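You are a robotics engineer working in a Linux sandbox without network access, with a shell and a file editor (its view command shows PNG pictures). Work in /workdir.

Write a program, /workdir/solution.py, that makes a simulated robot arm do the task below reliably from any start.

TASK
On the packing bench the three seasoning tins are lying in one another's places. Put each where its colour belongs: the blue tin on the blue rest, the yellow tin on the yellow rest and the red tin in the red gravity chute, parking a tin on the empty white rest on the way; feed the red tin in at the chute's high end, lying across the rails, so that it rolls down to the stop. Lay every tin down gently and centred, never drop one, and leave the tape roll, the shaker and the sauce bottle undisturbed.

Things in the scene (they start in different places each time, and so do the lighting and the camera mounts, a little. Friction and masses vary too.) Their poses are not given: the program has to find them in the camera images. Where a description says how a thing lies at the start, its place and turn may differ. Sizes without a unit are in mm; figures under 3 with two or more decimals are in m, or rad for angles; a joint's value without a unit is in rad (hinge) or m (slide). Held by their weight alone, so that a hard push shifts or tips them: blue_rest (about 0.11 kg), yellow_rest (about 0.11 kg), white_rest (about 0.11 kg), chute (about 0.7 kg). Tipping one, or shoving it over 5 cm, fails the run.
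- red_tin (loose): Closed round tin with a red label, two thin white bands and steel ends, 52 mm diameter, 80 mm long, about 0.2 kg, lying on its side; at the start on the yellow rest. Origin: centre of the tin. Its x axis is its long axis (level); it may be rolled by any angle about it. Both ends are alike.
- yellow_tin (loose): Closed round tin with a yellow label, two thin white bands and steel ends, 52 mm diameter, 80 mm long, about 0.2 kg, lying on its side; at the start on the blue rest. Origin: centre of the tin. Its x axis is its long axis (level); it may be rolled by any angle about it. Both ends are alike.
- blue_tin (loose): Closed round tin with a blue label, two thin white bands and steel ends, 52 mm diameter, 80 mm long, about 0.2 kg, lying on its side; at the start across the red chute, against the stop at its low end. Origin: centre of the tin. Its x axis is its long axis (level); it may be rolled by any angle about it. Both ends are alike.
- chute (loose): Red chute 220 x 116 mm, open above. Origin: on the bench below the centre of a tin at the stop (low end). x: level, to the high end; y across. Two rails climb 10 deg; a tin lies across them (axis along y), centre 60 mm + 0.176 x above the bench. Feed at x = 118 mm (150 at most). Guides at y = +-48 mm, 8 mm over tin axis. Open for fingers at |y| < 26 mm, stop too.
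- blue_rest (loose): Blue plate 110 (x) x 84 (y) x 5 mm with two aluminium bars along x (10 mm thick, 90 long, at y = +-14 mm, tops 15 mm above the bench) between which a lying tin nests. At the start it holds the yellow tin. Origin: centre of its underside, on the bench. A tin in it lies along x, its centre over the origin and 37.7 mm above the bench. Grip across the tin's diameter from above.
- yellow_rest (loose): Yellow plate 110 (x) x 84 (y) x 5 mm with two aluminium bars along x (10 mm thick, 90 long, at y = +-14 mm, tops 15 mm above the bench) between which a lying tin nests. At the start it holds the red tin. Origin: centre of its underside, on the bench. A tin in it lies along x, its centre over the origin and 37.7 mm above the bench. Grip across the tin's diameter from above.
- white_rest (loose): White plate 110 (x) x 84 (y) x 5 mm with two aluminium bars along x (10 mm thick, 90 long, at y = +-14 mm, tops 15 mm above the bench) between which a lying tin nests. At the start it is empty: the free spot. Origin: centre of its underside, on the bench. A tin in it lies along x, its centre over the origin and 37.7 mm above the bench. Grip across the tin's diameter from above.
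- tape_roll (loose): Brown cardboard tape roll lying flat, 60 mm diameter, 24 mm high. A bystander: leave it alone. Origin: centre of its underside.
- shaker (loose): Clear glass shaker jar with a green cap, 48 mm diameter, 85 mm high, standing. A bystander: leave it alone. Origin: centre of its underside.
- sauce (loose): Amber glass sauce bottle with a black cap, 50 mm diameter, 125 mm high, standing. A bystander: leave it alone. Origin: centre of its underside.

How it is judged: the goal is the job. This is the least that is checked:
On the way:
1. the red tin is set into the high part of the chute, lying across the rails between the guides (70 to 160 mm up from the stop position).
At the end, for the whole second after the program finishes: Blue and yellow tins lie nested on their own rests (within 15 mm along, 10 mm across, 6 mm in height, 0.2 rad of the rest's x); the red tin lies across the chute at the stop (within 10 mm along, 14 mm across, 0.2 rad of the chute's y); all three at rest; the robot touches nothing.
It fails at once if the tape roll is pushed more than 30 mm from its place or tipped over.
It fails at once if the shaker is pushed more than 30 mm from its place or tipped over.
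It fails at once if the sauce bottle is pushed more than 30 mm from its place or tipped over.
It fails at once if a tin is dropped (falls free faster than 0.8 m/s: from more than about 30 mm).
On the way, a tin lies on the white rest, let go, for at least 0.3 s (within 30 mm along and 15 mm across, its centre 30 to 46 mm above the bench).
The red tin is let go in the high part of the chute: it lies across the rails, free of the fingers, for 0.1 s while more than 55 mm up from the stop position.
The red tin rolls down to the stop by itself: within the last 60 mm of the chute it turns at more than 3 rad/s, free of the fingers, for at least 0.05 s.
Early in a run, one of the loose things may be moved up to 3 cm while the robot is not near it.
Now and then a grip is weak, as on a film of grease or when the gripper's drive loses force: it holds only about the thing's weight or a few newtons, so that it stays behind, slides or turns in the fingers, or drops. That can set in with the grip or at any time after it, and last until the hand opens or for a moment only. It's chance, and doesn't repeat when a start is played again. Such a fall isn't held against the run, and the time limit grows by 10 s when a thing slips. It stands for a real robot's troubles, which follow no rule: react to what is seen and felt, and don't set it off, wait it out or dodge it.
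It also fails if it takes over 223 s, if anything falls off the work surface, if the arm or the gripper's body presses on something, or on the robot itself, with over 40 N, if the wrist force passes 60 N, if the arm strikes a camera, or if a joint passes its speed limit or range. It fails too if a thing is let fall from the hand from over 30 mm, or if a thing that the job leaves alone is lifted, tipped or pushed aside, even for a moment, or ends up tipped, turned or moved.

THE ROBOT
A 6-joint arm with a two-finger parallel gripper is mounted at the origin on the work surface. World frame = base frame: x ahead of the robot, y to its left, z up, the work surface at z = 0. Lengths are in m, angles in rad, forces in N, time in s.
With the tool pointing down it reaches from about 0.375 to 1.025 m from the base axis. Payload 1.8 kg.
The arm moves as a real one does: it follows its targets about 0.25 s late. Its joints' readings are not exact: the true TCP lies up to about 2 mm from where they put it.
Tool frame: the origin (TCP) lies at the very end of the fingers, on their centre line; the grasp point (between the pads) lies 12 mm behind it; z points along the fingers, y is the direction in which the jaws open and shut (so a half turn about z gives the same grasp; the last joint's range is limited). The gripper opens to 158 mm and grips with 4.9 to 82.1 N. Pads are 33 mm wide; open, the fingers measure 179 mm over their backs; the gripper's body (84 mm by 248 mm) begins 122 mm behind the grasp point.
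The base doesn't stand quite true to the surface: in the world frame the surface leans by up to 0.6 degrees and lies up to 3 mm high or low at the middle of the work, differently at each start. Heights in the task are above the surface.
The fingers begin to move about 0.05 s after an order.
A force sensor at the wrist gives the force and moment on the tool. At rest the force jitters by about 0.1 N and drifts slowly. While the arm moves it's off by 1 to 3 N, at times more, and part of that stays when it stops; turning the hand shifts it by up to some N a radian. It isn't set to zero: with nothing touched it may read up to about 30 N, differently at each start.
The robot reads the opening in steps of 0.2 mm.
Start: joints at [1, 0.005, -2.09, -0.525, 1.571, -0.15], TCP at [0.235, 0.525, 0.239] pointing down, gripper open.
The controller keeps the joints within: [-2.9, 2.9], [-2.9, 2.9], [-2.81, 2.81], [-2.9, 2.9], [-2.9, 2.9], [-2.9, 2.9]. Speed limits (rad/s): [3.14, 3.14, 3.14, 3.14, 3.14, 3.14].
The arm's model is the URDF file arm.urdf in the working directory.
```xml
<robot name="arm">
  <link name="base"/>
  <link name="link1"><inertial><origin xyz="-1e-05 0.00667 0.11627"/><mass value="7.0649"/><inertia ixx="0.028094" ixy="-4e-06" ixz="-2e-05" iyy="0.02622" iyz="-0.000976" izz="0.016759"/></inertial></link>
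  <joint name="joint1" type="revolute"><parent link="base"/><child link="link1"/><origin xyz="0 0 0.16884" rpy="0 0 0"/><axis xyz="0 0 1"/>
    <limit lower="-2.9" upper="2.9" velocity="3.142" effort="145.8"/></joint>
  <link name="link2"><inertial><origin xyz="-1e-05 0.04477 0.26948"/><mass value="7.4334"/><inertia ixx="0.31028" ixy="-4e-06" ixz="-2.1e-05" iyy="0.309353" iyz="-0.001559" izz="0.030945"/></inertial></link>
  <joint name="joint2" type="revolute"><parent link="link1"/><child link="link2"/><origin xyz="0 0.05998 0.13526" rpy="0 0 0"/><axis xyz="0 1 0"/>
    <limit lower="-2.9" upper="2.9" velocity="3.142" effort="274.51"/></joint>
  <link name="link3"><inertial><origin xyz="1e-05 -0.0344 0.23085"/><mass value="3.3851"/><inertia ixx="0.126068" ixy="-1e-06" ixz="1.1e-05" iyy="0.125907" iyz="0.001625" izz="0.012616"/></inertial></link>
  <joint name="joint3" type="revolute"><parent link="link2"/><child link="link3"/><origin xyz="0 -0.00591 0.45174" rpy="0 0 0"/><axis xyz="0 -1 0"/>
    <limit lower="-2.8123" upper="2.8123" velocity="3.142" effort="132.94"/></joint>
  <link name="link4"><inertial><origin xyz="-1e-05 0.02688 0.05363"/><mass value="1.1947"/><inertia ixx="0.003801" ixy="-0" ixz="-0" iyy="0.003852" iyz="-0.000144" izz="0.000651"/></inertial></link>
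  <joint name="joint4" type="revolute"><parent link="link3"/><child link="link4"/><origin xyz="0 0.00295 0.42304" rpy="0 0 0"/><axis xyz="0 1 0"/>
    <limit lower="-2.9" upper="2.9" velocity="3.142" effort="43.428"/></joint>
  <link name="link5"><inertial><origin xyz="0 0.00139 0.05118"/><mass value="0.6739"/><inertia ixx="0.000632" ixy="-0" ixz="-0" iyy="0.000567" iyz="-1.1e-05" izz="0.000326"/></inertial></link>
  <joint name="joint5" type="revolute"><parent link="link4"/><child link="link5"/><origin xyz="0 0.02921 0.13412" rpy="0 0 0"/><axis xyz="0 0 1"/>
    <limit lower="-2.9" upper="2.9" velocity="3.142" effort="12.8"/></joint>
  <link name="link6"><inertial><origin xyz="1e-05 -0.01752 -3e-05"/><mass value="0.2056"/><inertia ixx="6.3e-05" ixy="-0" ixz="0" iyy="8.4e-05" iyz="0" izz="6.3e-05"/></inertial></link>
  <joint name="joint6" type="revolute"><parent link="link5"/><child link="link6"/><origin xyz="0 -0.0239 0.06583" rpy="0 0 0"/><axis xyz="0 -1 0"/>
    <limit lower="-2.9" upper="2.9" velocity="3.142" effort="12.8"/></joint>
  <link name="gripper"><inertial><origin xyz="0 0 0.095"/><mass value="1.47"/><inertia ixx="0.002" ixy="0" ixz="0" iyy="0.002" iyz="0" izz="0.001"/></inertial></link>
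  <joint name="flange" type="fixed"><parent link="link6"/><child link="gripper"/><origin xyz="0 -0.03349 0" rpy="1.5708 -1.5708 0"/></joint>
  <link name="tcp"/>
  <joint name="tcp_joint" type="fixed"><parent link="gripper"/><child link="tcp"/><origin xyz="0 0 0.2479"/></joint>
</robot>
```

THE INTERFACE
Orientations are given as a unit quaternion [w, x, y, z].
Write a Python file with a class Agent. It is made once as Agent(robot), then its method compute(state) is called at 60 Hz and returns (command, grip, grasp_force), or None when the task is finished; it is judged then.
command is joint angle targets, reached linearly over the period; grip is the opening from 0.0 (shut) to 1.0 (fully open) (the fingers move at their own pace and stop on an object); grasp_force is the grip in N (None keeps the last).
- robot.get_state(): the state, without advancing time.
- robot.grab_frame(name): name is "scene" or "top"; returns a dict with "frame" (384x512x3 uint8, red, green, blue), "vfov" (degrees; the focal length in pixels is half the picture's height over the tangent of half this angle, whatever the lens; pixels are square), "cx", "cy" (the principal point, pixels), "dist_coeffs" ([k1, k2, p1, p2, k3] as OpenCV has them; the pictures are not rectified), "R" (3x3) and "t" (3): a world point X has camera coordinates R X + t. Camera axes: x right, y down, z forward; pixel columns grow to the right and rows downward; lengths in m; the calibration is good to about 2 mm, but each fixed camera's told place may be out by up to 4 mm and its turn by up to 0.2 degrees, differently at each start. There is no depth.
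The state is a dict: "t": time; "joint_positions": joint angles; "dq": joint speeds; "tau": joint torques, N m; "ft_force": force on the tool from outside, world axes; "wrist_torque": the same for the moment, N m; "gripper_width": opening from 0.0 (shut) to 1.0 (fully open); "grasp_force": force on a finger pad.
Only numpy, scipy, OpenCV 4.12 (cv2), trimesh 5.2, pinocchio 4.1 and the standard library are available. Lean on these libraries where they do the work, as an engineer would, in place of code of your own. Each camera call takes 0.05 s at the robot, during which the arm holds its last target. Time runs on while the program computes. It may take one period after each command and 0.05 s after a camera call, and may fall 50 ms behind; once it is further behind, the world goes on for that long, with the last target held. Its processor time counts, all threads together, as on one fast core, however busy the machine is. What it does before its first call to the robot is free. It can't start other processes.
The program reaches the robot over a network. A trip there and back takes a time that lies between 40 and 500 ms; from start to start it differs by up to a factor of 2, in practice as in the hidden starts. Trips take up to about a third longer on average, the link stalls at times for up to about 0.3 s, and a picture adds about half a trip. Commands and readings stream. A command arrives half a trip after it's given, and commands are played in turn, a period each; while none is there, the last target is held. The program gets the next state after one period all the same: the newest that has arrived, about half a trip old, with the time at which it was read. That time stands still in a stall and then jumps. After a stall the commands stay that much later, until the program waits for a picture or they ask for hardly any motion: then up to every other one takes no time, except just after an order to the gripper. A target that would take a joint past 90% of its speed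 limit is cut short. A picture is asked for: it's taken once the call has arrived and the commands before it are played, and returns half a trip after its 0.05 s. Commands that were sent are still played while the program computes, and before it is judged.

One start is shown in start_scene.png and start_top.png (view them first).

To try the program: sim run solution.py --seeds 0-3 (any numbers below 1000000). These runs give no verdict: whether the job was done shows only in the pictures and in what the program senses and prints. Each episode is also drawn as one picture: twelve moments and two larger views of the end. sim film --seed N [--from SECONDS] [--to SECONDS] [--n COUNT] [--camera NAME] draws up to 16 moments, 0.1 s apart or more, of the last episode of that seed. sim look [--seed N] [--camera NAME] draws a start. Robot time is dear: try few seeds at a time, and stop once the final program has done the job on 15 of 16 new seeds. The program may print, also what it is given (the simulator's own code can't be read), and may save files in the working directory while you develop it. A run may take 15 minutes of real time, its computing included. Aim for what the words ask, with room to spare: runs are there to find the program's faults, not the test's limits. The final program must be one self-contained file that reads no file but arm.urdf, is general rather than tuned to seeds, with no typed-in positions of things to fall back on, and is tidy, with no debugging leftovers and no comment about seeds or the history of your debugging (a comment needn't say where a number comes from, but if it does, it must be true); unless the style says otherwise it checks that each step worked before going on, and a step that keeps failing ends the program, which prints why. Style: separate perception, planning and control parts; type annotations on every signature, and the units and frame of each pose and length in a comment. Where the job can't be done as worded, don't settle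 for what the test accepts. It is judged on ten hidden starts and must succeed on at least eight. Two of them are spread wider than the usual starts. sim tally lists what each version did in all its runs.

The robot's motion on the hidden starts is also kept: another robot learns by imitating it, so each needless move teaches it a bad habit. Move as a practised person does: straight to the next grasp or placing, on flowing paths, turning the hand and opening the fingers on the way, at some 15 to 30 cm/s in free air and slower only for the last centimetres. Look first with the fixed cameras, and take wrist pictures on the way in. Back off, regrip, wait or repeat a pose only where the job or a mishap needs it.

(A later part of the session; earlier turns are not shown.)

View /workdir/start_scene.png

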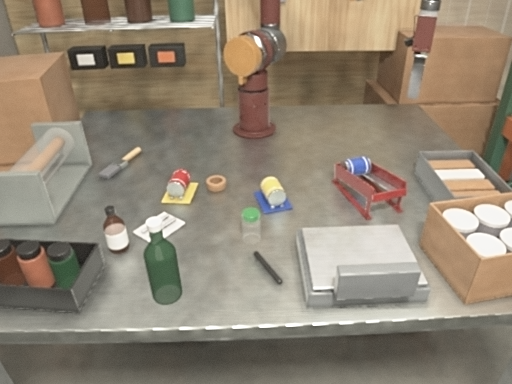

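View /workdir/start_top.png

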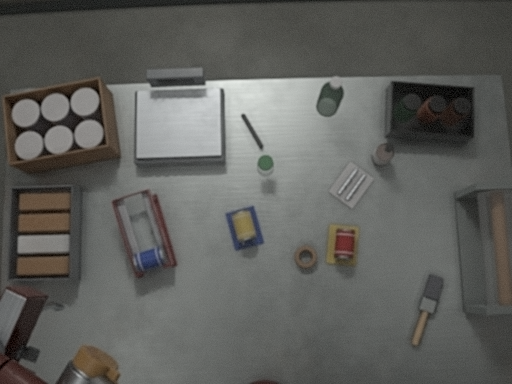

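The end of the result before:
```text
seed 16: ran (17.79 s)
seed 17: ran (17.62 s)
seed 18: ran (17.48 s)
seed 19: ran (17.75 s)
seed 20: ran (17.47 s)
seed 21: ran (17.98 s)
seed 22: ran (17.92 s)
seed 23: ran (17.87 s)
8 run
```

```bash
cd /workdir; cat > v3.py <<'E'
import pickle,glob,cv2,numpy as np
fs=sorted(glob.glob('data/*.pkl'))
D=[pickle.load(open(f,'rb'))[1] for f in fs]
def cues(im):
    f=im.astype(np.float32); med=np.median(f[130:280:3,120:400:3].reshape(-1,3),0); f*=med.mean()/med
    r,g,b=f[...,0],f[...,1],f[...,2]; v=f.max(2)+15
    red=(r-g-1.5*np.maximum(g-b,0))/v; blue=(b-np.maximum(r,g))/v; yel=(g-b-np.abs(r-g)*0.8)/v
    return np.clip(np.dstack([red,yel,blue])/0.5,0,1)*255
for cam,(x,y,w,h) in enumerate(((90,130,340,190),(90,120,340,140))):
    ims=[cues(d[cam][1]['frame'])[y:y+h,x:x+w] for d in D]
    g=np.vstack([np.hstack(ims[r*4:r*4+4]) for r in range(6)])
    cv2.imwrite(f'pics/z{cam+1}.png',cv2.resize(g[...,::-1],None,fx=1.5,fy=1.5))
E
python v3.py
```

View /workdir/pics/z1.png

View /workdir/pics/z2.png

```text
[ WARN:0@0.354] global loadsave.cpp:1063 imwrite_ Unsupported depth image for selected encoder is fallbacked to CV_8U.
```

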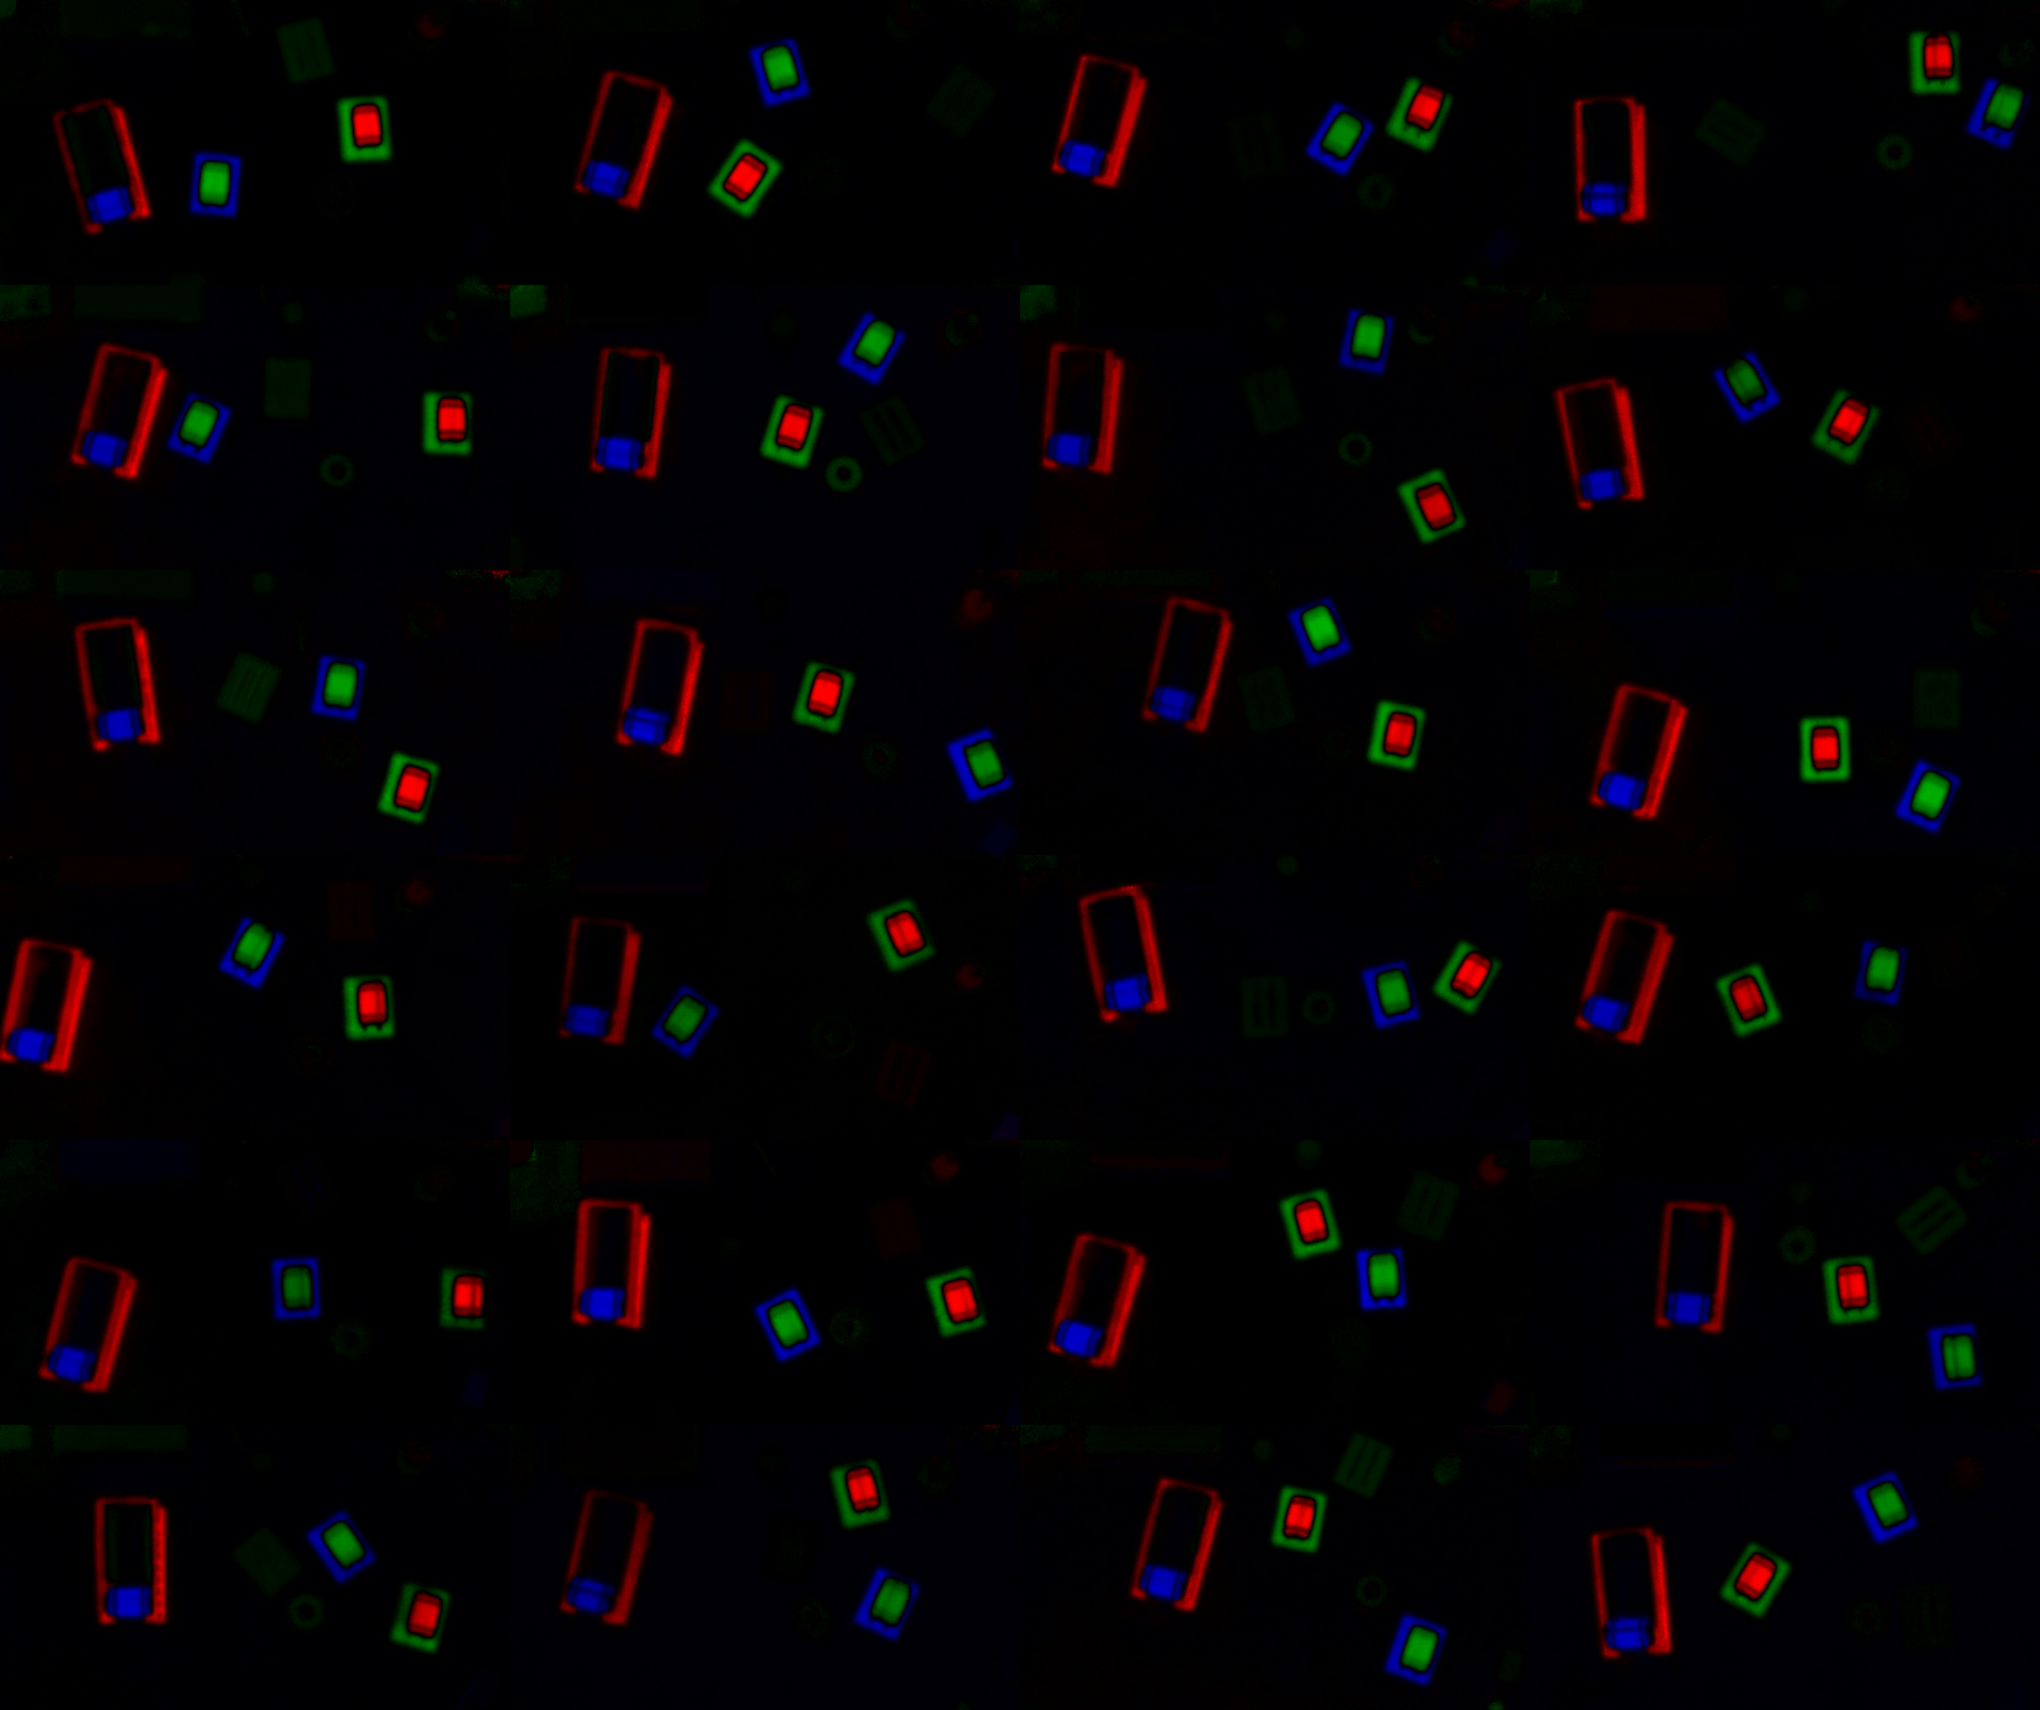

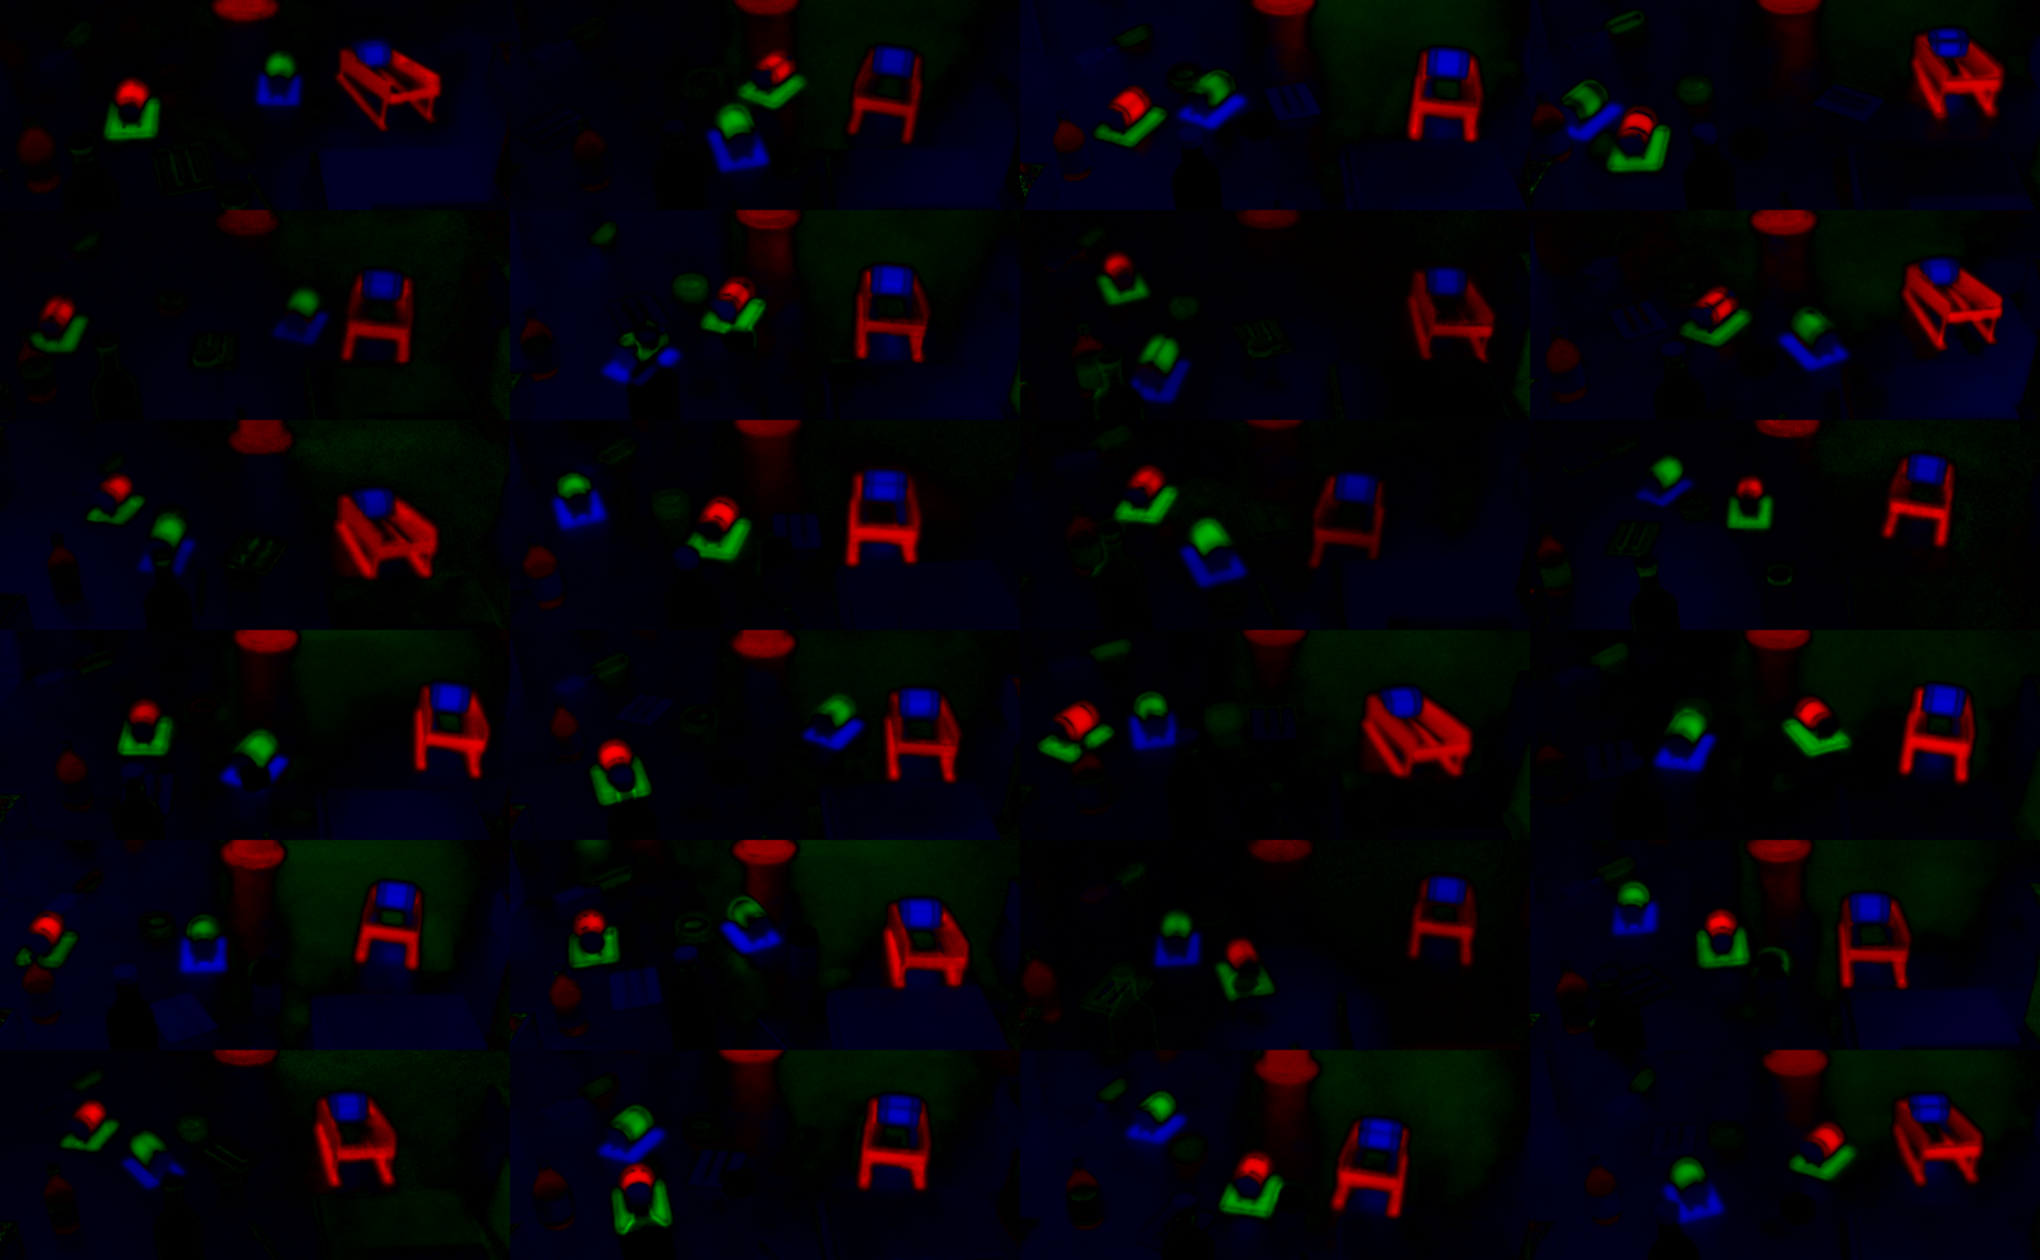

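```bash
cd /workdir; mkdir -p src; cat > src/a_head.py <<'E'
"""Sort three seasoning tins onto their rests and into the gravity chute.

Parts: geometry (shapes of the things), perception (fits those shapes to the two fixed cameras),
planning (which tin goes where, and along which path), control (streams joint targets and watches
the sensors) and the job that ties them together.

Lengths are in m, angles in rad, forces in N, times in s. A pose is a 4x4 matrix, in the world
frame unless its comment names another.
"""
from __future__ import annotations

from collections import deque
from dataclasses import dataclass, field, replace
from pathlib import Path
from typing import Any, Callable, Generator, Iterable, Sequence

import cv2
import numpy as np
import pinocchio as pin
from scipy.ndimage import uniform_filter1d
from scipy.optimize import least_squares
from scipy.spatial.transform import Rotation, Slerp

cv2.setNumThreads(1)

Array = np.ndarray
Window = tuple[int, int, int, int]  # left, top, right, bottom, in pixels


class JobError(Exception):
    """The job cannot go on; the message says why."""


# ======================================================================================
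# Geometry
# ======================================================================================

TIN_RADIUS = 0.026       # m
TIN_LENGTH = 0.080       # m
REST_SEAT = 0.0377       # m, centre of a nested tin above the bench
CHUTE_SEAT = 0.060       # m, centre of a tin at the stop above the bench
CHUTE_SLOPE = 0.176      # m of rise per m along the chute's x
CHUTE_FEED = 0.118       # m along the chute's x
TALLEST_THING = 0.125    # m above the bench: the sauce bottle
PAD_DEPTH = 0.012        # m from the TCP back to the grasp point
FULL_OPENING = 0.158     # m
REACH = (0.375, 1.025)   # m from the base axis

COLOURS = ("red", "yellow", "blue")
CHUTE, SPARE = "red", "white"  # stations (chute and rests) go by their colour


def pose_of(position: Sequence[float] = (0, 0, 0), rotvec: Sequence[float] = (0, 0, 0)) -> Array:
    """Pose from a position (m) and a rotation vector (rad), both in the parent frame."""
    pose = np.eye(4)
    pose[:3, :3] = pin.exp3(np.array(rotvec, float))
    pose[:3, 3] = position
    return pose


def carry(pose: Array, points: Array) -> Array:
    """Points (m) given in the frame of `pose`, expressed in its parent frame."""
    return points @ pose[:3, :3].T + pose[:3, 3]


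@dataclass(frozen=True)
class Part:
    """A convex piece of a thing."""
    corners: Array      # m, in the thing's frame
    colour: str | None  # None for white and bare metal
    layer: int = 2      # a lower layer lies under a higher one


Drawing = list[tuple[list[Part], Array]]  # shapes and their poses


def box(x: Sequence[float], y: Sequence[float], z: Sequence[float], slope: float = 0.0) -> Array:
    """Corners (m) of a box with the given extents, sheared upward along x by `slope`."""
    return np.array([(a, b, c + slope * a) for a in x for b in y for c in z])


def rod(x: Sequence[float], radius: float, y: float = 0.0, z: float = 0.0) -> Array:
    """Rim points (m) of a cylinder along x."""
    turns = np.linspace(0, 2 * np.pi, 16, endpoint=False)
    return np.array([(a, y + radius * np.cos(t), z + radius * np.sin(t)) for a in x for t in turns])


def tin_shape(colour: str) -> list[Part]:
    """Steel ends, label and white bands; the cuts (m along the axis) are read from pictures."""
    cuts = (-0.040, -0.035, -0.025, -0.021, 0.021, 0.025, 0.035, 0.040)
    return [Part(rod(cuts[i:i + 2], TIN_RADIUS), colour if i % 2 else None) for i in range(7)]


def rest_shape(colour: str | None) -> list[Part]:
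    """A plate and its two bars."""
    plate = Part(box((-0.055, 0.055), (-0.042, 0.042), (0, 0.005)), colour, 0)
    return [plate] + [Part(rod((-0.045, 0.045), 0.005, y, 0.010), None, 1) for y in (-0.014, 0.014)]


G = dict(lo=-0.035, hi=0.185, gin=0.048, gout=0.052, gbot=0.028, fin=0.042, fout=0.058, flo=-0.035, fhi=0.185, fz=0.004,
         legx=0.172, legw=0.005, leg0=-0.025, lin=0.044, lout=0.052, bartop=0.042, barbot=0.022, bart=0.004, stop=0.060, stopx=-0.026, railin=0.026, railbot=0.028)
def chute_shape(G=G) -> list[Part]:
    s = CHUTE_SLOPE
    parts = [Part(box((G['hi'] - G['bart'], G['hi']), (-G['gout'], G['gout']), (G['barbot'], G['bartop']), s), CHUTE)]
    cuts = np.linspace(G['lo'], G['hi'], 4)
    for side in (-1, 1):
        parts.append(Part(box((G['flo'], G['fhi']), (side * G['fin'], side * G['fout']), (0, G['fz'])), CHUTE, 0))
        for x in (G['leg0'], G['legx']):
            parts.append(Part(box((x - G['legw'], x + G['legw']), (side * G['lin'], side * G['lout']), (0, G['gbot'] + s * x)), CHUTE, 0))
        parts.append(Part(box((-0.026, G['hi']-G['bart']), (side * G['railin'], side * G['gin']), (G['railbot'], 0.0336), s), None, 1))
        parts.append(Part(box((G['lo'], G['stopx']), (side * 0.026, side * G['gin']), (G['gbot'], G['stop']), s), CHUTE))
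        for i in range(3):
            parts.append(Part(box(cuts[i:i + 2], (side * G['gin'], side * G['gout']), (G['gbot'], 0.068), s), CHUTE))
    return parts


TIN_SHAPES = {colour: tin_shape(colour) for colour in COLOURS}
STATION_SHAPES = {CHUTE: chute_shape(), "yellow": rest_shape("yellow"),
                  "blue": rest_shape("blue"), SPARE: rest_shape(None)}


def seat(station: str, up_chute: float = 0.0) -> Array:
    """Pose of a tin lying centred in a station, in the station's frame; `up_chute` in m."""
    if station == CHUTE:
        return pose_of((up_chute, 0, CHUTE_SEAT + CHUTE_SLOPE * up_chute), (0, 0, np.pi / 2))
    return pose_of((0, 0, REST_SEAT))


E
cat > src/b_img.py <<'E'
# ======================================================================================
# Perception: pictures
# ======================================================================================

SUPERSAMPLE = 4
CHROMA_BLUR = 1.2  # pixels, how far the cameras smear colour


class Camera:
    """A fixed camera as a pinhole; its pictures are rectified on arrival."""

    def __init__(self, shot: dict[str, Any]) -> None:
        self.height, self.width = shot["frame"].shape[:2]
        self.focal = self.height / 2 / np.tan(np.radians(shot["vfov"]) / 2)  # pixels
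        self.matrix = np.array([[self.focal, 0, shot["cx"]], [0, self.focal, shot["cy"]], [0, 0, 1]])
        self.maps = cv2.initUndistortRectifyMap(self.matrix, np.asarray(shot["dist_coeffs"]), None,
                                                self.matrix, (self.width, self.height), cv2.CV_32FC1)
        self.pose = np.linalg.inv(np.block([[shot["R"], np.reshape(shot["t"], (3, 1))], [0, 0, 0, 1]]))

    def project(self, points: Array, pose: Array | None = None) -> Array:
        """Pixels of world points (m), optionally as seen from another camera pose."""
        pose = self.pose if pose is None else pose
        rays = (points - pose[:3, 3]) @ pose[:3, :3] @ self.matrix.T
        return rays[..., :2] / rays[..., 2:]

    def ray(self, pixel: Sequence[float]) -> Array:
        """World direction through a pixel."""
        return self.pose[:3, :3] @ np.linalg.solve(self.matrix, [*pixel, 1.0])

    def point_at(self, pixel: Sequence[float], height: float) -> Array:
        """World point (m) seen at a pixel, given its world z (m)."""
        ray = self.ray(pixel)
        return self.pose[:3, 3] + ray * (height - self.pose[2, 3]) / ray[2]

    def distance(self, points: Array) -> Array:
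        """Distance (m) of world points (m) from the lens."""
        return np.linalg.norm(points - self.pose[:3, 3], axis=-1)

    def window(self, drawing: Drawing, margin: int) -> Window:
        """Bounding box of a drawing, widened by `margin` pixels."""
        pixels = self.project(np.vstack([carry(pose, np.vstack([part.corners for part in shape]))
                                         for shape, pose in drawing]))
        left, top = np.floor(pixels.min(0)).astype(int) - margin
        right, bottom = np.ceil(pixels.max(0)).astype(int) + margin + 1
        return left, top, right, bottom

    def render(self, drawing: Drawing, window: Window) -> Array:
        """Share of each pixel in the window that each of COLOURS covers."""
        left, top, right, bottom = window
        outlines = []
        for shape, pose in drawing:
            ends = np.cumsum([len(part.corners) for part in shape])
            points = carry(pose, np.vstack([part.corners for part in shape]))
            fine = (self.project(points) - (left, top) + 0.5) * SUPERSAMPLE - 0.5
            fixed_point = np.round(fine * 16).astype(np.int32)
            starts = np.r_[0, ends[:-1]]
            distances = self.distance(np.add.reduceat(points, starts) / (ends - starts)[:, None])
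            outlines += [(part.layer, -distance, part.colour, fixed_point[start:end])
                         for part, distance, start, end in zip(shape, distances, starts, ends)]
        canvas = np.zeros(((bottom - top) * SUPERSAMPLE, (right - left) * SUPERSAMPLE, 3), np.uint8)
        for _, _, colour, corners in sorted(outlines, key=lambda outline: outline[:2]):
            paint = [255 * (colour == channel) for channel in COLOURS]
            cv2.fillConvexPoly(canvas, cv2.convexHull(corners), paint, shift=4)
        while len(canvas) > bottom - top:
            canvas = cv2.resize(canvas, None, fx=0.5, fy=0.5, interpolation=cv2.INTER_AREA)
        return cv2.GaussianBlur(canvas.astype(np.float32) / 255, (0, 0), CHROMA_BLUR)


def crop(image: Array, window: Window) -> Array:
    """The window of an image, zero where it reaches past the border."""
    left, top, right, bottom = window
    shift = np.array([[1.0, 0, -left], [0, 1.0, -top]])
    return cv2.warpAffine(image, shift, (int(right - left), int(bottom - top)), flags=cv2.INTER_NEAREST)


class View:
    """One picture, the cues drawn from it, and what the robot hides in it."""

    def __init__(self, camera: Camera, frame: Array, robot_parts: list[Array]) -> None:
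        """`robot_parts` are the corners (m, world) of convex pieces that enclose the robot."""
        self.camera = camera
        image = cv2.remap(frame, *camera.maps, cv2.INTER_CUBIC).astype(np.float32)
        middle = image[camera.height // 3:-camera.height // 4:4, camera.width // 4:-camera.width // 4:4]
        bench_tint = np.median(middle.reshape(-1, 3), axis=0)
        red, green, blue = cv2.split(image * (bench_tint.mean() / bench_tint) ** 0.7)
        self.grey = (red + green + blue) / 3
        level = cv2.GaussianBlur(np.maximum(np.maximum(red, green), blue), (0, 0), CHROMA_BLUR) + 15
        warm, sunny = (red - green) / level, (green - blue) / level
        self.chroma = cv2.merge([warm, sunny])
        strength = cv2.merge([warm - 1.5 * np.maximum(sunny, 0), sunny - 0.8 * np.abs(warm),
                              -sunny - np.maximum(warm, 0)])
        self.colours = np.clip((strength - 0.05) / 0.2, 0, 1)  # how surely a pixel shows each of COLOURS
        self.green = cv2.dilate(((warm < -0.12) & (sunny > 0.06)).astype(np.uint8), np.ones((3, 3)))
        self.robot_parts = robot_parts

    def clear(self, point: Array, window: Window) -> Array:
        """1 where neither the robot nor a green thing hides what is as far off as `point` (m, world)."""
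        mask = crop(1.0 - self.green.astype(np.float32), window)
        for corners in self.robot_parts:
            if self.camera.distance(corners.mean(0)) < self.camera.distance(point):
                pixels = np.round(self.camera.project(corners) - window[:2]).astype(np.int32)
                cv2.fillConvexPoly(mask, cv2.convexHull(pixels), 0.0)
        return mask

    def edges(self, window: Window) -> Array:
        """Edge field: (cos, sin) of twice the edge normal's angle, at a strength that levels off."""
        shade = np.log(cv2.GaussianBlur(self.grey, (0, 0), 0.6) + 15)
        across = crop(cv2.Scharr(shade, -1, 1, 0, scale=1 / 32), window)
        down = crop(cv2.Scharr(shade, -1, 0, 1, scale=1 / 32), window)
        power = across ** 2 + down ** 2 + 0.03 ** 2
        doubled = cv2.merge([(across ** 2 - down ** 2) / power, 2 * across * down / power])
        return cv2.GaussianBlur(doubled, (0, 0), 0.7)


def edge_template(camera: Camera, pose: Array, window: Window) -> Array:
    """The edge field that an empty rest at `pose` gives: the plate's outline and the bars."""
    lines = [((-0.055, y, 0.004), (0.055, y, 0.004)) for y in (-0.042, 0.042)]  # m, rest frame
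    lines += [((x, -0.042, 0.004), (x, 0.042, 0.004)) for x in (-0.055, 0.055)]
    lines += [((-0.042, y, 0.009), (0.042, y, 0.009)) for y in (-0.018, -0.010, 0.010, 0.018)]
    left, top, right, bottom = window
    canvas = np.zeros(((bottom - top) * SUPERSAMPLE, (right - left) * SUPERSAMPLE, 2), np.float32)
    fine = (camera.project(carry(pose, np.array(lines))) - (left, top) + 0.5) * SUPERSAMPLE - 0.5
    for start, end in np.round(fine).astype(int):
        doubled = 2 * np.arctan2(*(end - start)[::-1])
        cv2.line(canvas, start, end, (-np.cos(doubled), -np.sin(doubled)), SUPERSAMPLE)
    return cv2.resize(canvas, (right - left, bottom - top), interpolation=cv2.INTER_AREA)


def peak_offset(samples: Array) -> float:
    """Where the parabola through three samples peaks, in steps from the middle one."""
    if len(samples) < 3 or (bend := samples[0] - 2 * samples[1] + samples[2]) >= 0:
        return 0.0
    return float(np.clip((samples[0] - samples[2]) / (2 * bend), -1, 1))


@dataclass
class Match:
    """Outcome of a template search."""
    score: float  # 1 if every pixel of the template agrees, 0 if none is seen
    pose: Array


def sweep(view: View, draw: Callable[[Array], Drawing], pose: Array, turns: Array, radius: int,
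          by_edges: bool = False, taken: Drawing = ()) -> Match:
    """Best match of a drawing, turned from `pose` by each of `turns` (rad about the vertical) and
    shifted by up to `radius` pixels. Colour that `taken` accounts for is no evidence."""
    camera = view.camera
    poses = [pose_of(pose[:3, 3], (0, 0, turn)) @ pose_of(-pose[:3, 3]) @ pose for turn in turns]
    bounds = np.array([camera.window(draw(turned), 3) for turned in poses])
    inner = (*bounds[:, :2].min(0), *bounds[:, 2:].max(0))
    outer = tuple(np.add(inner, (-radius, -radius, radius, radius)))
    if by_edges:
        evidence = view.edges(outer)
        templates = [edge_template(camera, turned, inner) for turned in poses]
    else:
        evidence = 2 * crop(view.colours, outer) - 1
        evidence *= 1 - camera.render(taken, outer) if taken else 1
        templates = [camera.render(draw(turned), inner) ** 2 for turned in poses]
    evidence *= view.clear(pose[:3, 3], outer)[..., None]
    scores = np.array([cv2.matchTemplate(evidence, template, cv2.TM_CCORR)
                       / np.linalg.norm(template, axis=2).sum() for template in templates])
    turn, row, column = np.unravel_index(scores.argmax(), scores.shape)
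    shift = (column - radius + peak_offset(scores[turn, row, max(column - 1, 0):column + 2]),
             row - radius + peak_offset(scores[turn, max(row - 1, 0):row + 2, column]))
    between = peak_offset(scores[max(turn - 1, 0):turn + 2].max(axis=(1, 2)))
    angle = np.interp(turn + between, np.arange(len(turns)), turns)
    position = camera.point_at(camera.project(pose[:3, 3]) + shift, pose[2, 3])
    return Match(float(scores.max()), pose_of(position, (0, 0, angle)) @ pose_of(-pose[:3, 3]) @ pose)


def fit(views: Sequence[View], draw: Callable[[Array], Drawing], steps: Sequence[float],
        others: Drawing = (), rounds: int = 6) -> tuple[Array, float]:
    """Parameters, sought from zero, at which `draw` best explains the colours in the views, and the
    share of the colour left unexplained. `steps` are the changes that move it half a pixel or so."""
    steps = np.array(steps)
    values = np.zeros(len(steps))
    patches = []
    for view in views:
        window = view.camera.window(draw(values), 6)
        clear = view.clear(draw(values)[-1][1][:3, 3], window).ravel()
        near = [item for item in others if overlap(window, view.camera.window([item], 0))]
        patches.append((view.camera, window, near, crop(view.chroma, window).reshape(-1, 2), clear))
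    misfit = 1.0
    for _ in range(rounds):
        rows, errors, left_over, total = [], [], 0.0, 1e-9
        for camera, window, near, seen, clear in patches:
            covers = [camera.render(draw(values + change) + near, window).reshape(-1, 3)
                      for change in np.vstack([0 * steps, np.diag(steps)])]
            basis = np.c_[covers[0], np.ones(len(seen))] * clear[:, None]
            tints = np.linalg.solve(basis.T @ basis + 0.1 * np.eye(4), basis.T @ seen)
            error = seen * clear[:, None] - basis @ tints
            weight = clear / np.sqrt(1 + (error ** 2).sum(1) / 0.08 ** 2)
            slopes = [(cover - covers[0]) @ tints[:3] * weight[:, None] for cover in covers[1:]]
            rows.append(np.stack(slopes, -1).reshape(-1, len(steps)))
            errors.append((error * weight[:, None]).ravel())
            left_over += (error ** 2).sum()
            total += (((seen - tints[3]) * clear[:, None]) ** 2).sum()
        jacobian, misfit = np.vstack(rows), left_over / total
        move = np.linalg.solve(jacobian.T @ jacobian + 1e-3 * np.eye(len(steps)), jacobian.T @ np.concatenate(errors))
        values = values + np.clip(move, -5, 5) * steps
        if np.abs(move).max() < 0.15:
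            break
    return values, float(misfit)


def overlap(first: Window, second: Window) -> bool:
    """Whether two windows share pixels."""
    return bool(np.all(np.maximum(first[:2], second[:2]) < np.minimum(first[2:], second[2:])))


def blobs(view: View, colour: str, height: float) -> list[Array]:
    """World points (m), at world z `height` (m), of the patches of a colour within reach."""
    mask = (view.colours[..., COLOURS.index(colour)] > 0.5).astype(np.uint8)
    _, _, stats, _ = cv2.connectedComponentsWithStats(cv2.morphologyEx(mask, cv2.MORPH_CLOSE, np.ones((5, 5))))
    points = [view.camera.point_at((left + wide / 2, top + high / 2), height)
              for left, top, wide, high, area in stats[1:] if area > 60]
    return [point for point in points if REACH[0] - 0.1 < np.hypot(*point[:2]) < REACH[1] + 0.05]


E
cat > t1.py <<'E'
import pickle,glob,time
exec(open('src/a_head.py').read()+open('src/b_img.py').read())
np.set_printoptions(precision=1,suppress=True,linewidth=200)
fs=sorted(glob.glob('data/*.pkl'))
START={'red':'blue','yellow':'red','blue':'yellow'}
def draw(n,pose,off=0):
    d=[(STATION_SHAPES[n],pose)]
    if n in START: d.append((TIN_SHAPES[START[n]],pose@seat(n)@pose_of((off,0,0))))
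    return d
yaw=lambda p: np.arctan2(p[1,0],p[0,0])
R=[]
for f in fs:
    out=pickle.load(open(f,'rb'))[1]; t0=time.time()
    top,sc=[View(Camera(s),s['frame'],[]) for n,s in out[:2]]; t1=time.time(); res={}; line=''
    for n in ('red','yellow','blue'):
        mid=pose_of((.075,0,.04)) if n=='red' else np.eye(4); inv=np.linalg.inv(mid)
        ms=[sweep(top,lambda p:draw(n,p@inv),pose_of(b),np.arange(0,2*np.pi if n=='red' else np.pi,.2),10) for b in blobs(top,n,mid[2,3])]
        ms.sort(key=lambda m:-m.score); p=ms[0].pose
        P=[]
        for v in (top,sc):
            x,mis=fit([v],lambda x:draw(n,p@pose_of((x[0],x[1],0),(0,0,x[2]))@inv,x[3]),[.001,.001,.015,.001],rounds=10)
            P.append((p@pose_of((x[0],x[1],0),(0,0,x[2])),x[3],mis))
        res[n]=[(a@inv,b) for a,b,c in P]
        line+=f" | {n[0]} {ms[0].score:.2f}/{ms[1].score if len(ms)>1 else 0:5.2f} d{(P[1][0]-P[0][0])[:2,3]*1000} {np.degrees(yaw(np.linalg.inv(P[0][0])@P[1][0])):4.1f} o{P[0][1]*1e3:4.1f} {P[1][1]*1e3:4.1f} m{P[0][2]:.2f} {P[1][2]:.2f}"
    t2=time.time()
    c=top.camera.point_at((256,192),0)
    m=sweep(top,lambda p:draw('white',p),pose_of(c),np.arange(0,np.pi,.17),200,True)
    m2=sweep(top,lambda p:draw('white',p),m.pose,np.arange(-3,4)*.05,5,True)
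    m3=sweep(sc,lambda p:draw('white',p),m2.pose,np.arange(-3,4)*.05,5,True)
    res['white']=[(m2.pose,0),(m3.pose,0)]
    print(line,f"| w {m.score:.2f} {m2.score:.2f} {m3.score:.2f}",(m3.pose-m2.pose)[:2,3]*1000,f"{np.degrees(yaw(np.linalg.inv(m2.pose)@m3.pose)):4.1f} t {t1-t0:.2f} {t2-t1:.2f} {time.time()-t2:.2f}")
    R.append(res)
pickle.dump(R,open('fits.pkl','wb'))
E
OMP_NUM_THREADS=1 python t1.py
```

```text
 | r -0.17/-0.22 d[-45.1 -26.7] 23.5 o-9.9 -21.0 m0.72 0.91 | y 0.61/-0.66 d[10.2 -6.1]  0.2 o 0.9 -0.8 m0.03 0.14 | b 0.61/-0.61 d[ 5.7 -8.1]  1.5 o 0.7  2.0 m0.03 0.07 | w 0.52 0.58 0.71 [ 8.7 -9.6]  0.0 t 0.05 0.72 0.31
 | r -0.16/-0.18 d[-28.9   4.8] -0.3 o 0.8 -1.5 m0.09 0.16 | y 0.58/-0.61 d[-22.4  -2.3]  1.0 o 0.7  1.5 m0.03 0.23 | b 0.60/-0.62 d[-16.7  -1.4]  0.3 o-1.6 -6.3 m0.05 0.10 | w 0.54 0.56 0.68 [-15.7  -3.6]  1.8 t 0.02 0.64 0.30
 | r -0.05/-0.18 d[-14.4   4.5] -0.2 o 0.8 -0.9 m0.08 0.16 | y 0.46/-0.69 d[0.4 4.9]  1.1 o-3.9 -5.5 m0.04 0.07 | b 0.57/-0.58 d[-1.9  2.9] -0.1 o-0.9 -0.2 m0.08 0.18 | w 0.65 0.74 0.76 [-4.2  1.3] -0.4 t 0.02 0.83 0.30
 | r -0.15/-0.16 d[13.7 10.5]  4.7 o 0.0 16.6 m0.90 0.87 | y 0.41/-0.65 d[4.6 3.3] -0.3 o 0.2 -0.5 m0.04 0.28 | b 0.39/-0.62 d[3.6 4.5] -0.8 o-4.3 -4.2 m0.09 0.32 | w 0.54 0.56 0.71 [6.7 1.3]  0.4 t 0.02 0.73 0.30
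 | r 0.05/ 0.03 d[-17.7   4.8]  0.7 o 0.6 -0.0 m0.11 0.10 | y 0.49/-0.67 d[-5.7 -3.4]  1.2 o 1.2 -0.4 m0.03 0.12 | b 0.44/-0.62 d[-11.4   1.9] -0.4 o-4.2 -3.7 m0.11 0.07 | w 0.56 0.58 0.42 [-6.8  2.6]  1.7 t 0.01 0.82 0.32
 | r -0.19/-0.21 d[-9.3  1.3] -0.2 o 0.9  0.2 m0.19 0.30 | y 0.50/-0.63 d[ 0.7 -3.2]  1.8 o-3.9 -5.8 m0.05 0.19 | b 0.63/-0.60 d[ 4.  -2.2]  1.7 o 0.1  3.0 m0.05 0.37 | w 0.78 0.77 0.66 [ 3.5 -4.3] -0.8 t 0.02 0.59 0.31
 | r -0.18/-0.27 d[ 2.8 30.8] -13.6 o 0.0 -5.6 m0.85 0.89 | y 0.33/-0.59 d[-2.1  1.4] -0.2 o 0.8 -1.0 m0.03 0.05 | b 0.36/-0.62 d[-0.2  0.3]  0.0 o 2.1  4.2 m0.04 0.16 | w 0.56 0.58 0.48 [0.2 0.1]  1.9 t 0.02 0.65 0.29
 | r -0.20/-0.24 d[ 15.8 -80.8]  3.5 o 0.0 23.4 m0.62 0.82 | y 0.13/-0.81 d[-6.2 -0.3]  3.1 o-3.4 -2.9 m0.05 0.32 | b 0.19/-0.63 d[-6.4  0.6]  0.3 o 3.2  1.4 m0.04 0.08 | w 0.75 0.75 0.71 [-6.7 -0.2] -0.5 t 0.02 0.73 0.30
 | r 0.56/-0.20 d[ 1.2 -1.5] -1.4 o 1.7  2.6 m0.11 0.11 | y 0.53/-0.60 d[1.7 1.7]  3.2 o 2.5 -0.9 m0.03 0.09 | b 0.51/-0.63 d[3.4 2.7]  1.8 o 1.5  2.9 m0.05 0.32 | w 0.68 0.70 0.59 [4.9 2.5]  0.3 t 0.02 0.62 0.30
 | r 0.16/-0.12 d[-13.4   5.2]  0.4 o 5.0  6.4 m0.09 0.17 | y 0.44/-0.59 d[-3.9  2.1]  1.2 o 0.8  1.9 m0.03 0.16 | b 0.63/-0.59 d[1.6 4.4]  0.2 o 0.3 -3.5 m0.04 0.06 | w 0.58 0.59 0.66 [-7.2  3.3] -0.2 t 0.02 0.81 0.29
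 | r -0.16/-0.18 d[-8.6  2.2] -2.5 o 2.5  2.6 m0.11 0.29 | y 0.57/-0.55 d[3.2 1.7]  2.0 o 1.3  4.0 m0.03 0.06 | b 0.61/-0.66 d[1.6 3.7] -0.7 o-0.2 -3.0 m0.05 0.06 | w 0.61 0.64 0.73 [-0.7  2.7] -0.2 t 0.02 0.77 0.29
 | r 0.07/ 0.02 d[ 1.1 -1.1]  0.3 o 1.7  1.6 m0.08 0.13 | y 0.66/-0.57 d[ 3.4 -1.7] -0.6 o-2.1 -0.4 m0.04 0.07 | b 0.56/-0.58 d[ 2.2 -2.5] -0.6 o-1.2 -1.1 m0.09 0.30 | w 0.65 0.66 0.68 [6.2 1.1]  0.3 t 0.02 0.70 0.29
 | r 0.08/-0.05 d[ 3.1 -4.2] -0.6 o-0.8 -0.2 m0.08 0.14 | y 0.41/-0.65 d[ 6.2 -0.8]  0.7 o 3.9  0.7 m0.04 0.06 | b 0.54/-0.59 d[ 3.9 -2.6]  0.1 o-3.2 -0.1 m0.04 0.10 | w 0.56 0.62 0.36 [0.7 7. ]  5.6 t 0.01 0.89 0.29
 | r -0.21/-0.21 d[-16.8  34.7] -28.5 o 0.0 18.8 m0.77 0.88 | y 0.32/-0.77 d[-2.5  1.7] -0.2 o-3.7 -4.9 m0.03 0.06 | b 0.01/-0.65 d[-4.8 -1. ]  0.7 o-5.0 -3.2 m0.05 0.10 | w 0.62 0.62 0.33 [ 5.3 -6.3]  4.5 t 0.02 0.62 0.29
 | r 0.64/-0.14 d[-2.7 -4.1] -0.2 o-1.2  0.8 m0.08 0.12 | y 0.39/-0.64 d[ 2.2 -2.2] -0.6 o 2.6  5.2 m0.03 0.16 | b 0.38/-0.57 d[ 2.9 -0.8]  1.1 o 0.3 -2.5 m0.05 0.09 | w 0.55 0.58 0.73 [ 3.3 -0.9] -0.5 t 0.01 0.76 0.29
 | r 0.09/-0.03 d[-2.1 -1.5]  0.2 o 3.0  3.9 m0.07 0.13 | y 0.32/-0.17 d[ 5.8 -1.1]  1.3 o-0.9 -2.8 m0.04 0.08 | b -0.21/-0.60 d[10.5 -1.3]  0.8 o 0.5  6.3 m0.08 0.11 | w 0.69 0.67 0.62 [10.8 -3.7]  0.9 t 0.01 0.80 0.30
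 | r -0.04/-0.19 d[-13.3  -0.5] -0.1 o 0.9  1.9 m0.07 0.22 | y -0.84/ 0.00 d[-24.7  16.7] -2.3 o 3.8 -10.2 m0.79 0.21 | b 0.04/-0.61 d[-4.9 -3.8]  0.7 o-3.4 -6.9 m0.04 0.10 | w 0.63 0.63 0.62 [-8.  -1.7] -1.5 t 0.02 0.70 0.29
 | r 0.77/-0.05 d[-2.   6.5] -0.6 o 0.4  1.8 m0.08 0.17 | y 0.44/-0.70 d[3.2 9.9] -0.8 o-0.6 -4.1 m0.03 0.10 | b 0.61/-0.55 d[3.3 8.8]  0.1 o-0.2 -4.2 m0.04 0.11 | w 0.64 0.69 0.70 [0.8 9. ] -0.0 t 0.02 0.73 0.29
 | r 0.03/-0.08 d[-3.5  5. ] -1.3 o 2.8  0.0 m0.08 0.14 | y 0.51/-0.62 d[-2.5 -0.6] -0.9 o-2.9  1.9 m0.04 0.10 | b 0.54/-0.55 d[2.7 2.2]  0.0 o 2.2  1.9 m0.05 0.12 | w 0.47 0.53 0.37 [3.3 2.2]  1.9 t 0.02 0.86 0.29
 | r -0.12/-0.16 d[-6.1 34.9] -9.6 o 0.0 -3.2 m0.21 0.77 | y 0.36/-0.69 d[10.8 -5.5] -1.0 o 2.7  0.4 m0.04 0.08 | b 0.31/-0.65 d[13.2 -5.1] -1.6 o-0.2 -3.0 m0.07 0.10 | w 0.55 0.55 0.24 [12.8 -1.8] -3.4 t 0.01 0.63 0.28
 | r -0.04/-0.09 d[-1.9 -0.3] -6.8 o-4.3 -6.9 m0.30 0.47 | y -0.19/-0.67 d[-4.9  3.1]  2.2 o 2.3 -3.7 m0.10 0.07 | b 0.33/-0.63 d[-6.7  0.1] -0.8 o 0.9  3.9 m0.04 0.30 | w 0.56 0.61 0.64 [-2.9  0.3] -2.6 t 0.02 0.78 0.29
 | r -0.23/-0.31 d[-15.3  -1.7] -1.4 o 3.6  2.0 m0.11 0.14 | y 0.29/-0.72 d[-9.7 -4.7] -1.6 o 0.4 -9.7 m0.03 0.20 | b 0.30/-0.68 d[-12.9  -7.1]  0.1 o-1.9  3.8 m0.06 0.21 | w 0.56 0.57 0.68 [-12.8  -4.7] -0.7 t 0.01 0.52 0.29
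 | r -0.03/-0.09 d[-9.   6.2]  0.9 o-0.3  1.9 m0.09 0.17 | y 0.35/-0.61 d[-6.1  5.3] -0.4 o 3.6  6.2 m0.04 0.08 | b 0.59/-0.64 d[-6.7  2.7] -0.2 o-0.6  5.4 m0.04 0.19 | w 0.63 0.62 0.38 [-8.2  3.2] -2.2 t 0.01 0.76 0.29
 | r -0.20/-0.21 d[-8.6 24. ]  1.1 o 0.0  0.1 m0.65 0.77 | y 0.31/-0.64 d[-2.1  4.6]  0.7 o-2.5 -3.2 m0.03 0.08 | b 0.53/-0.61 d[0.4 7.2]  0.0 o-2.8 -9.2 m0.05 0.13 | w 0.55 0.51 0.50 [-3.7 -1.1]  0.1 t 0.01 0.71 0.29
```

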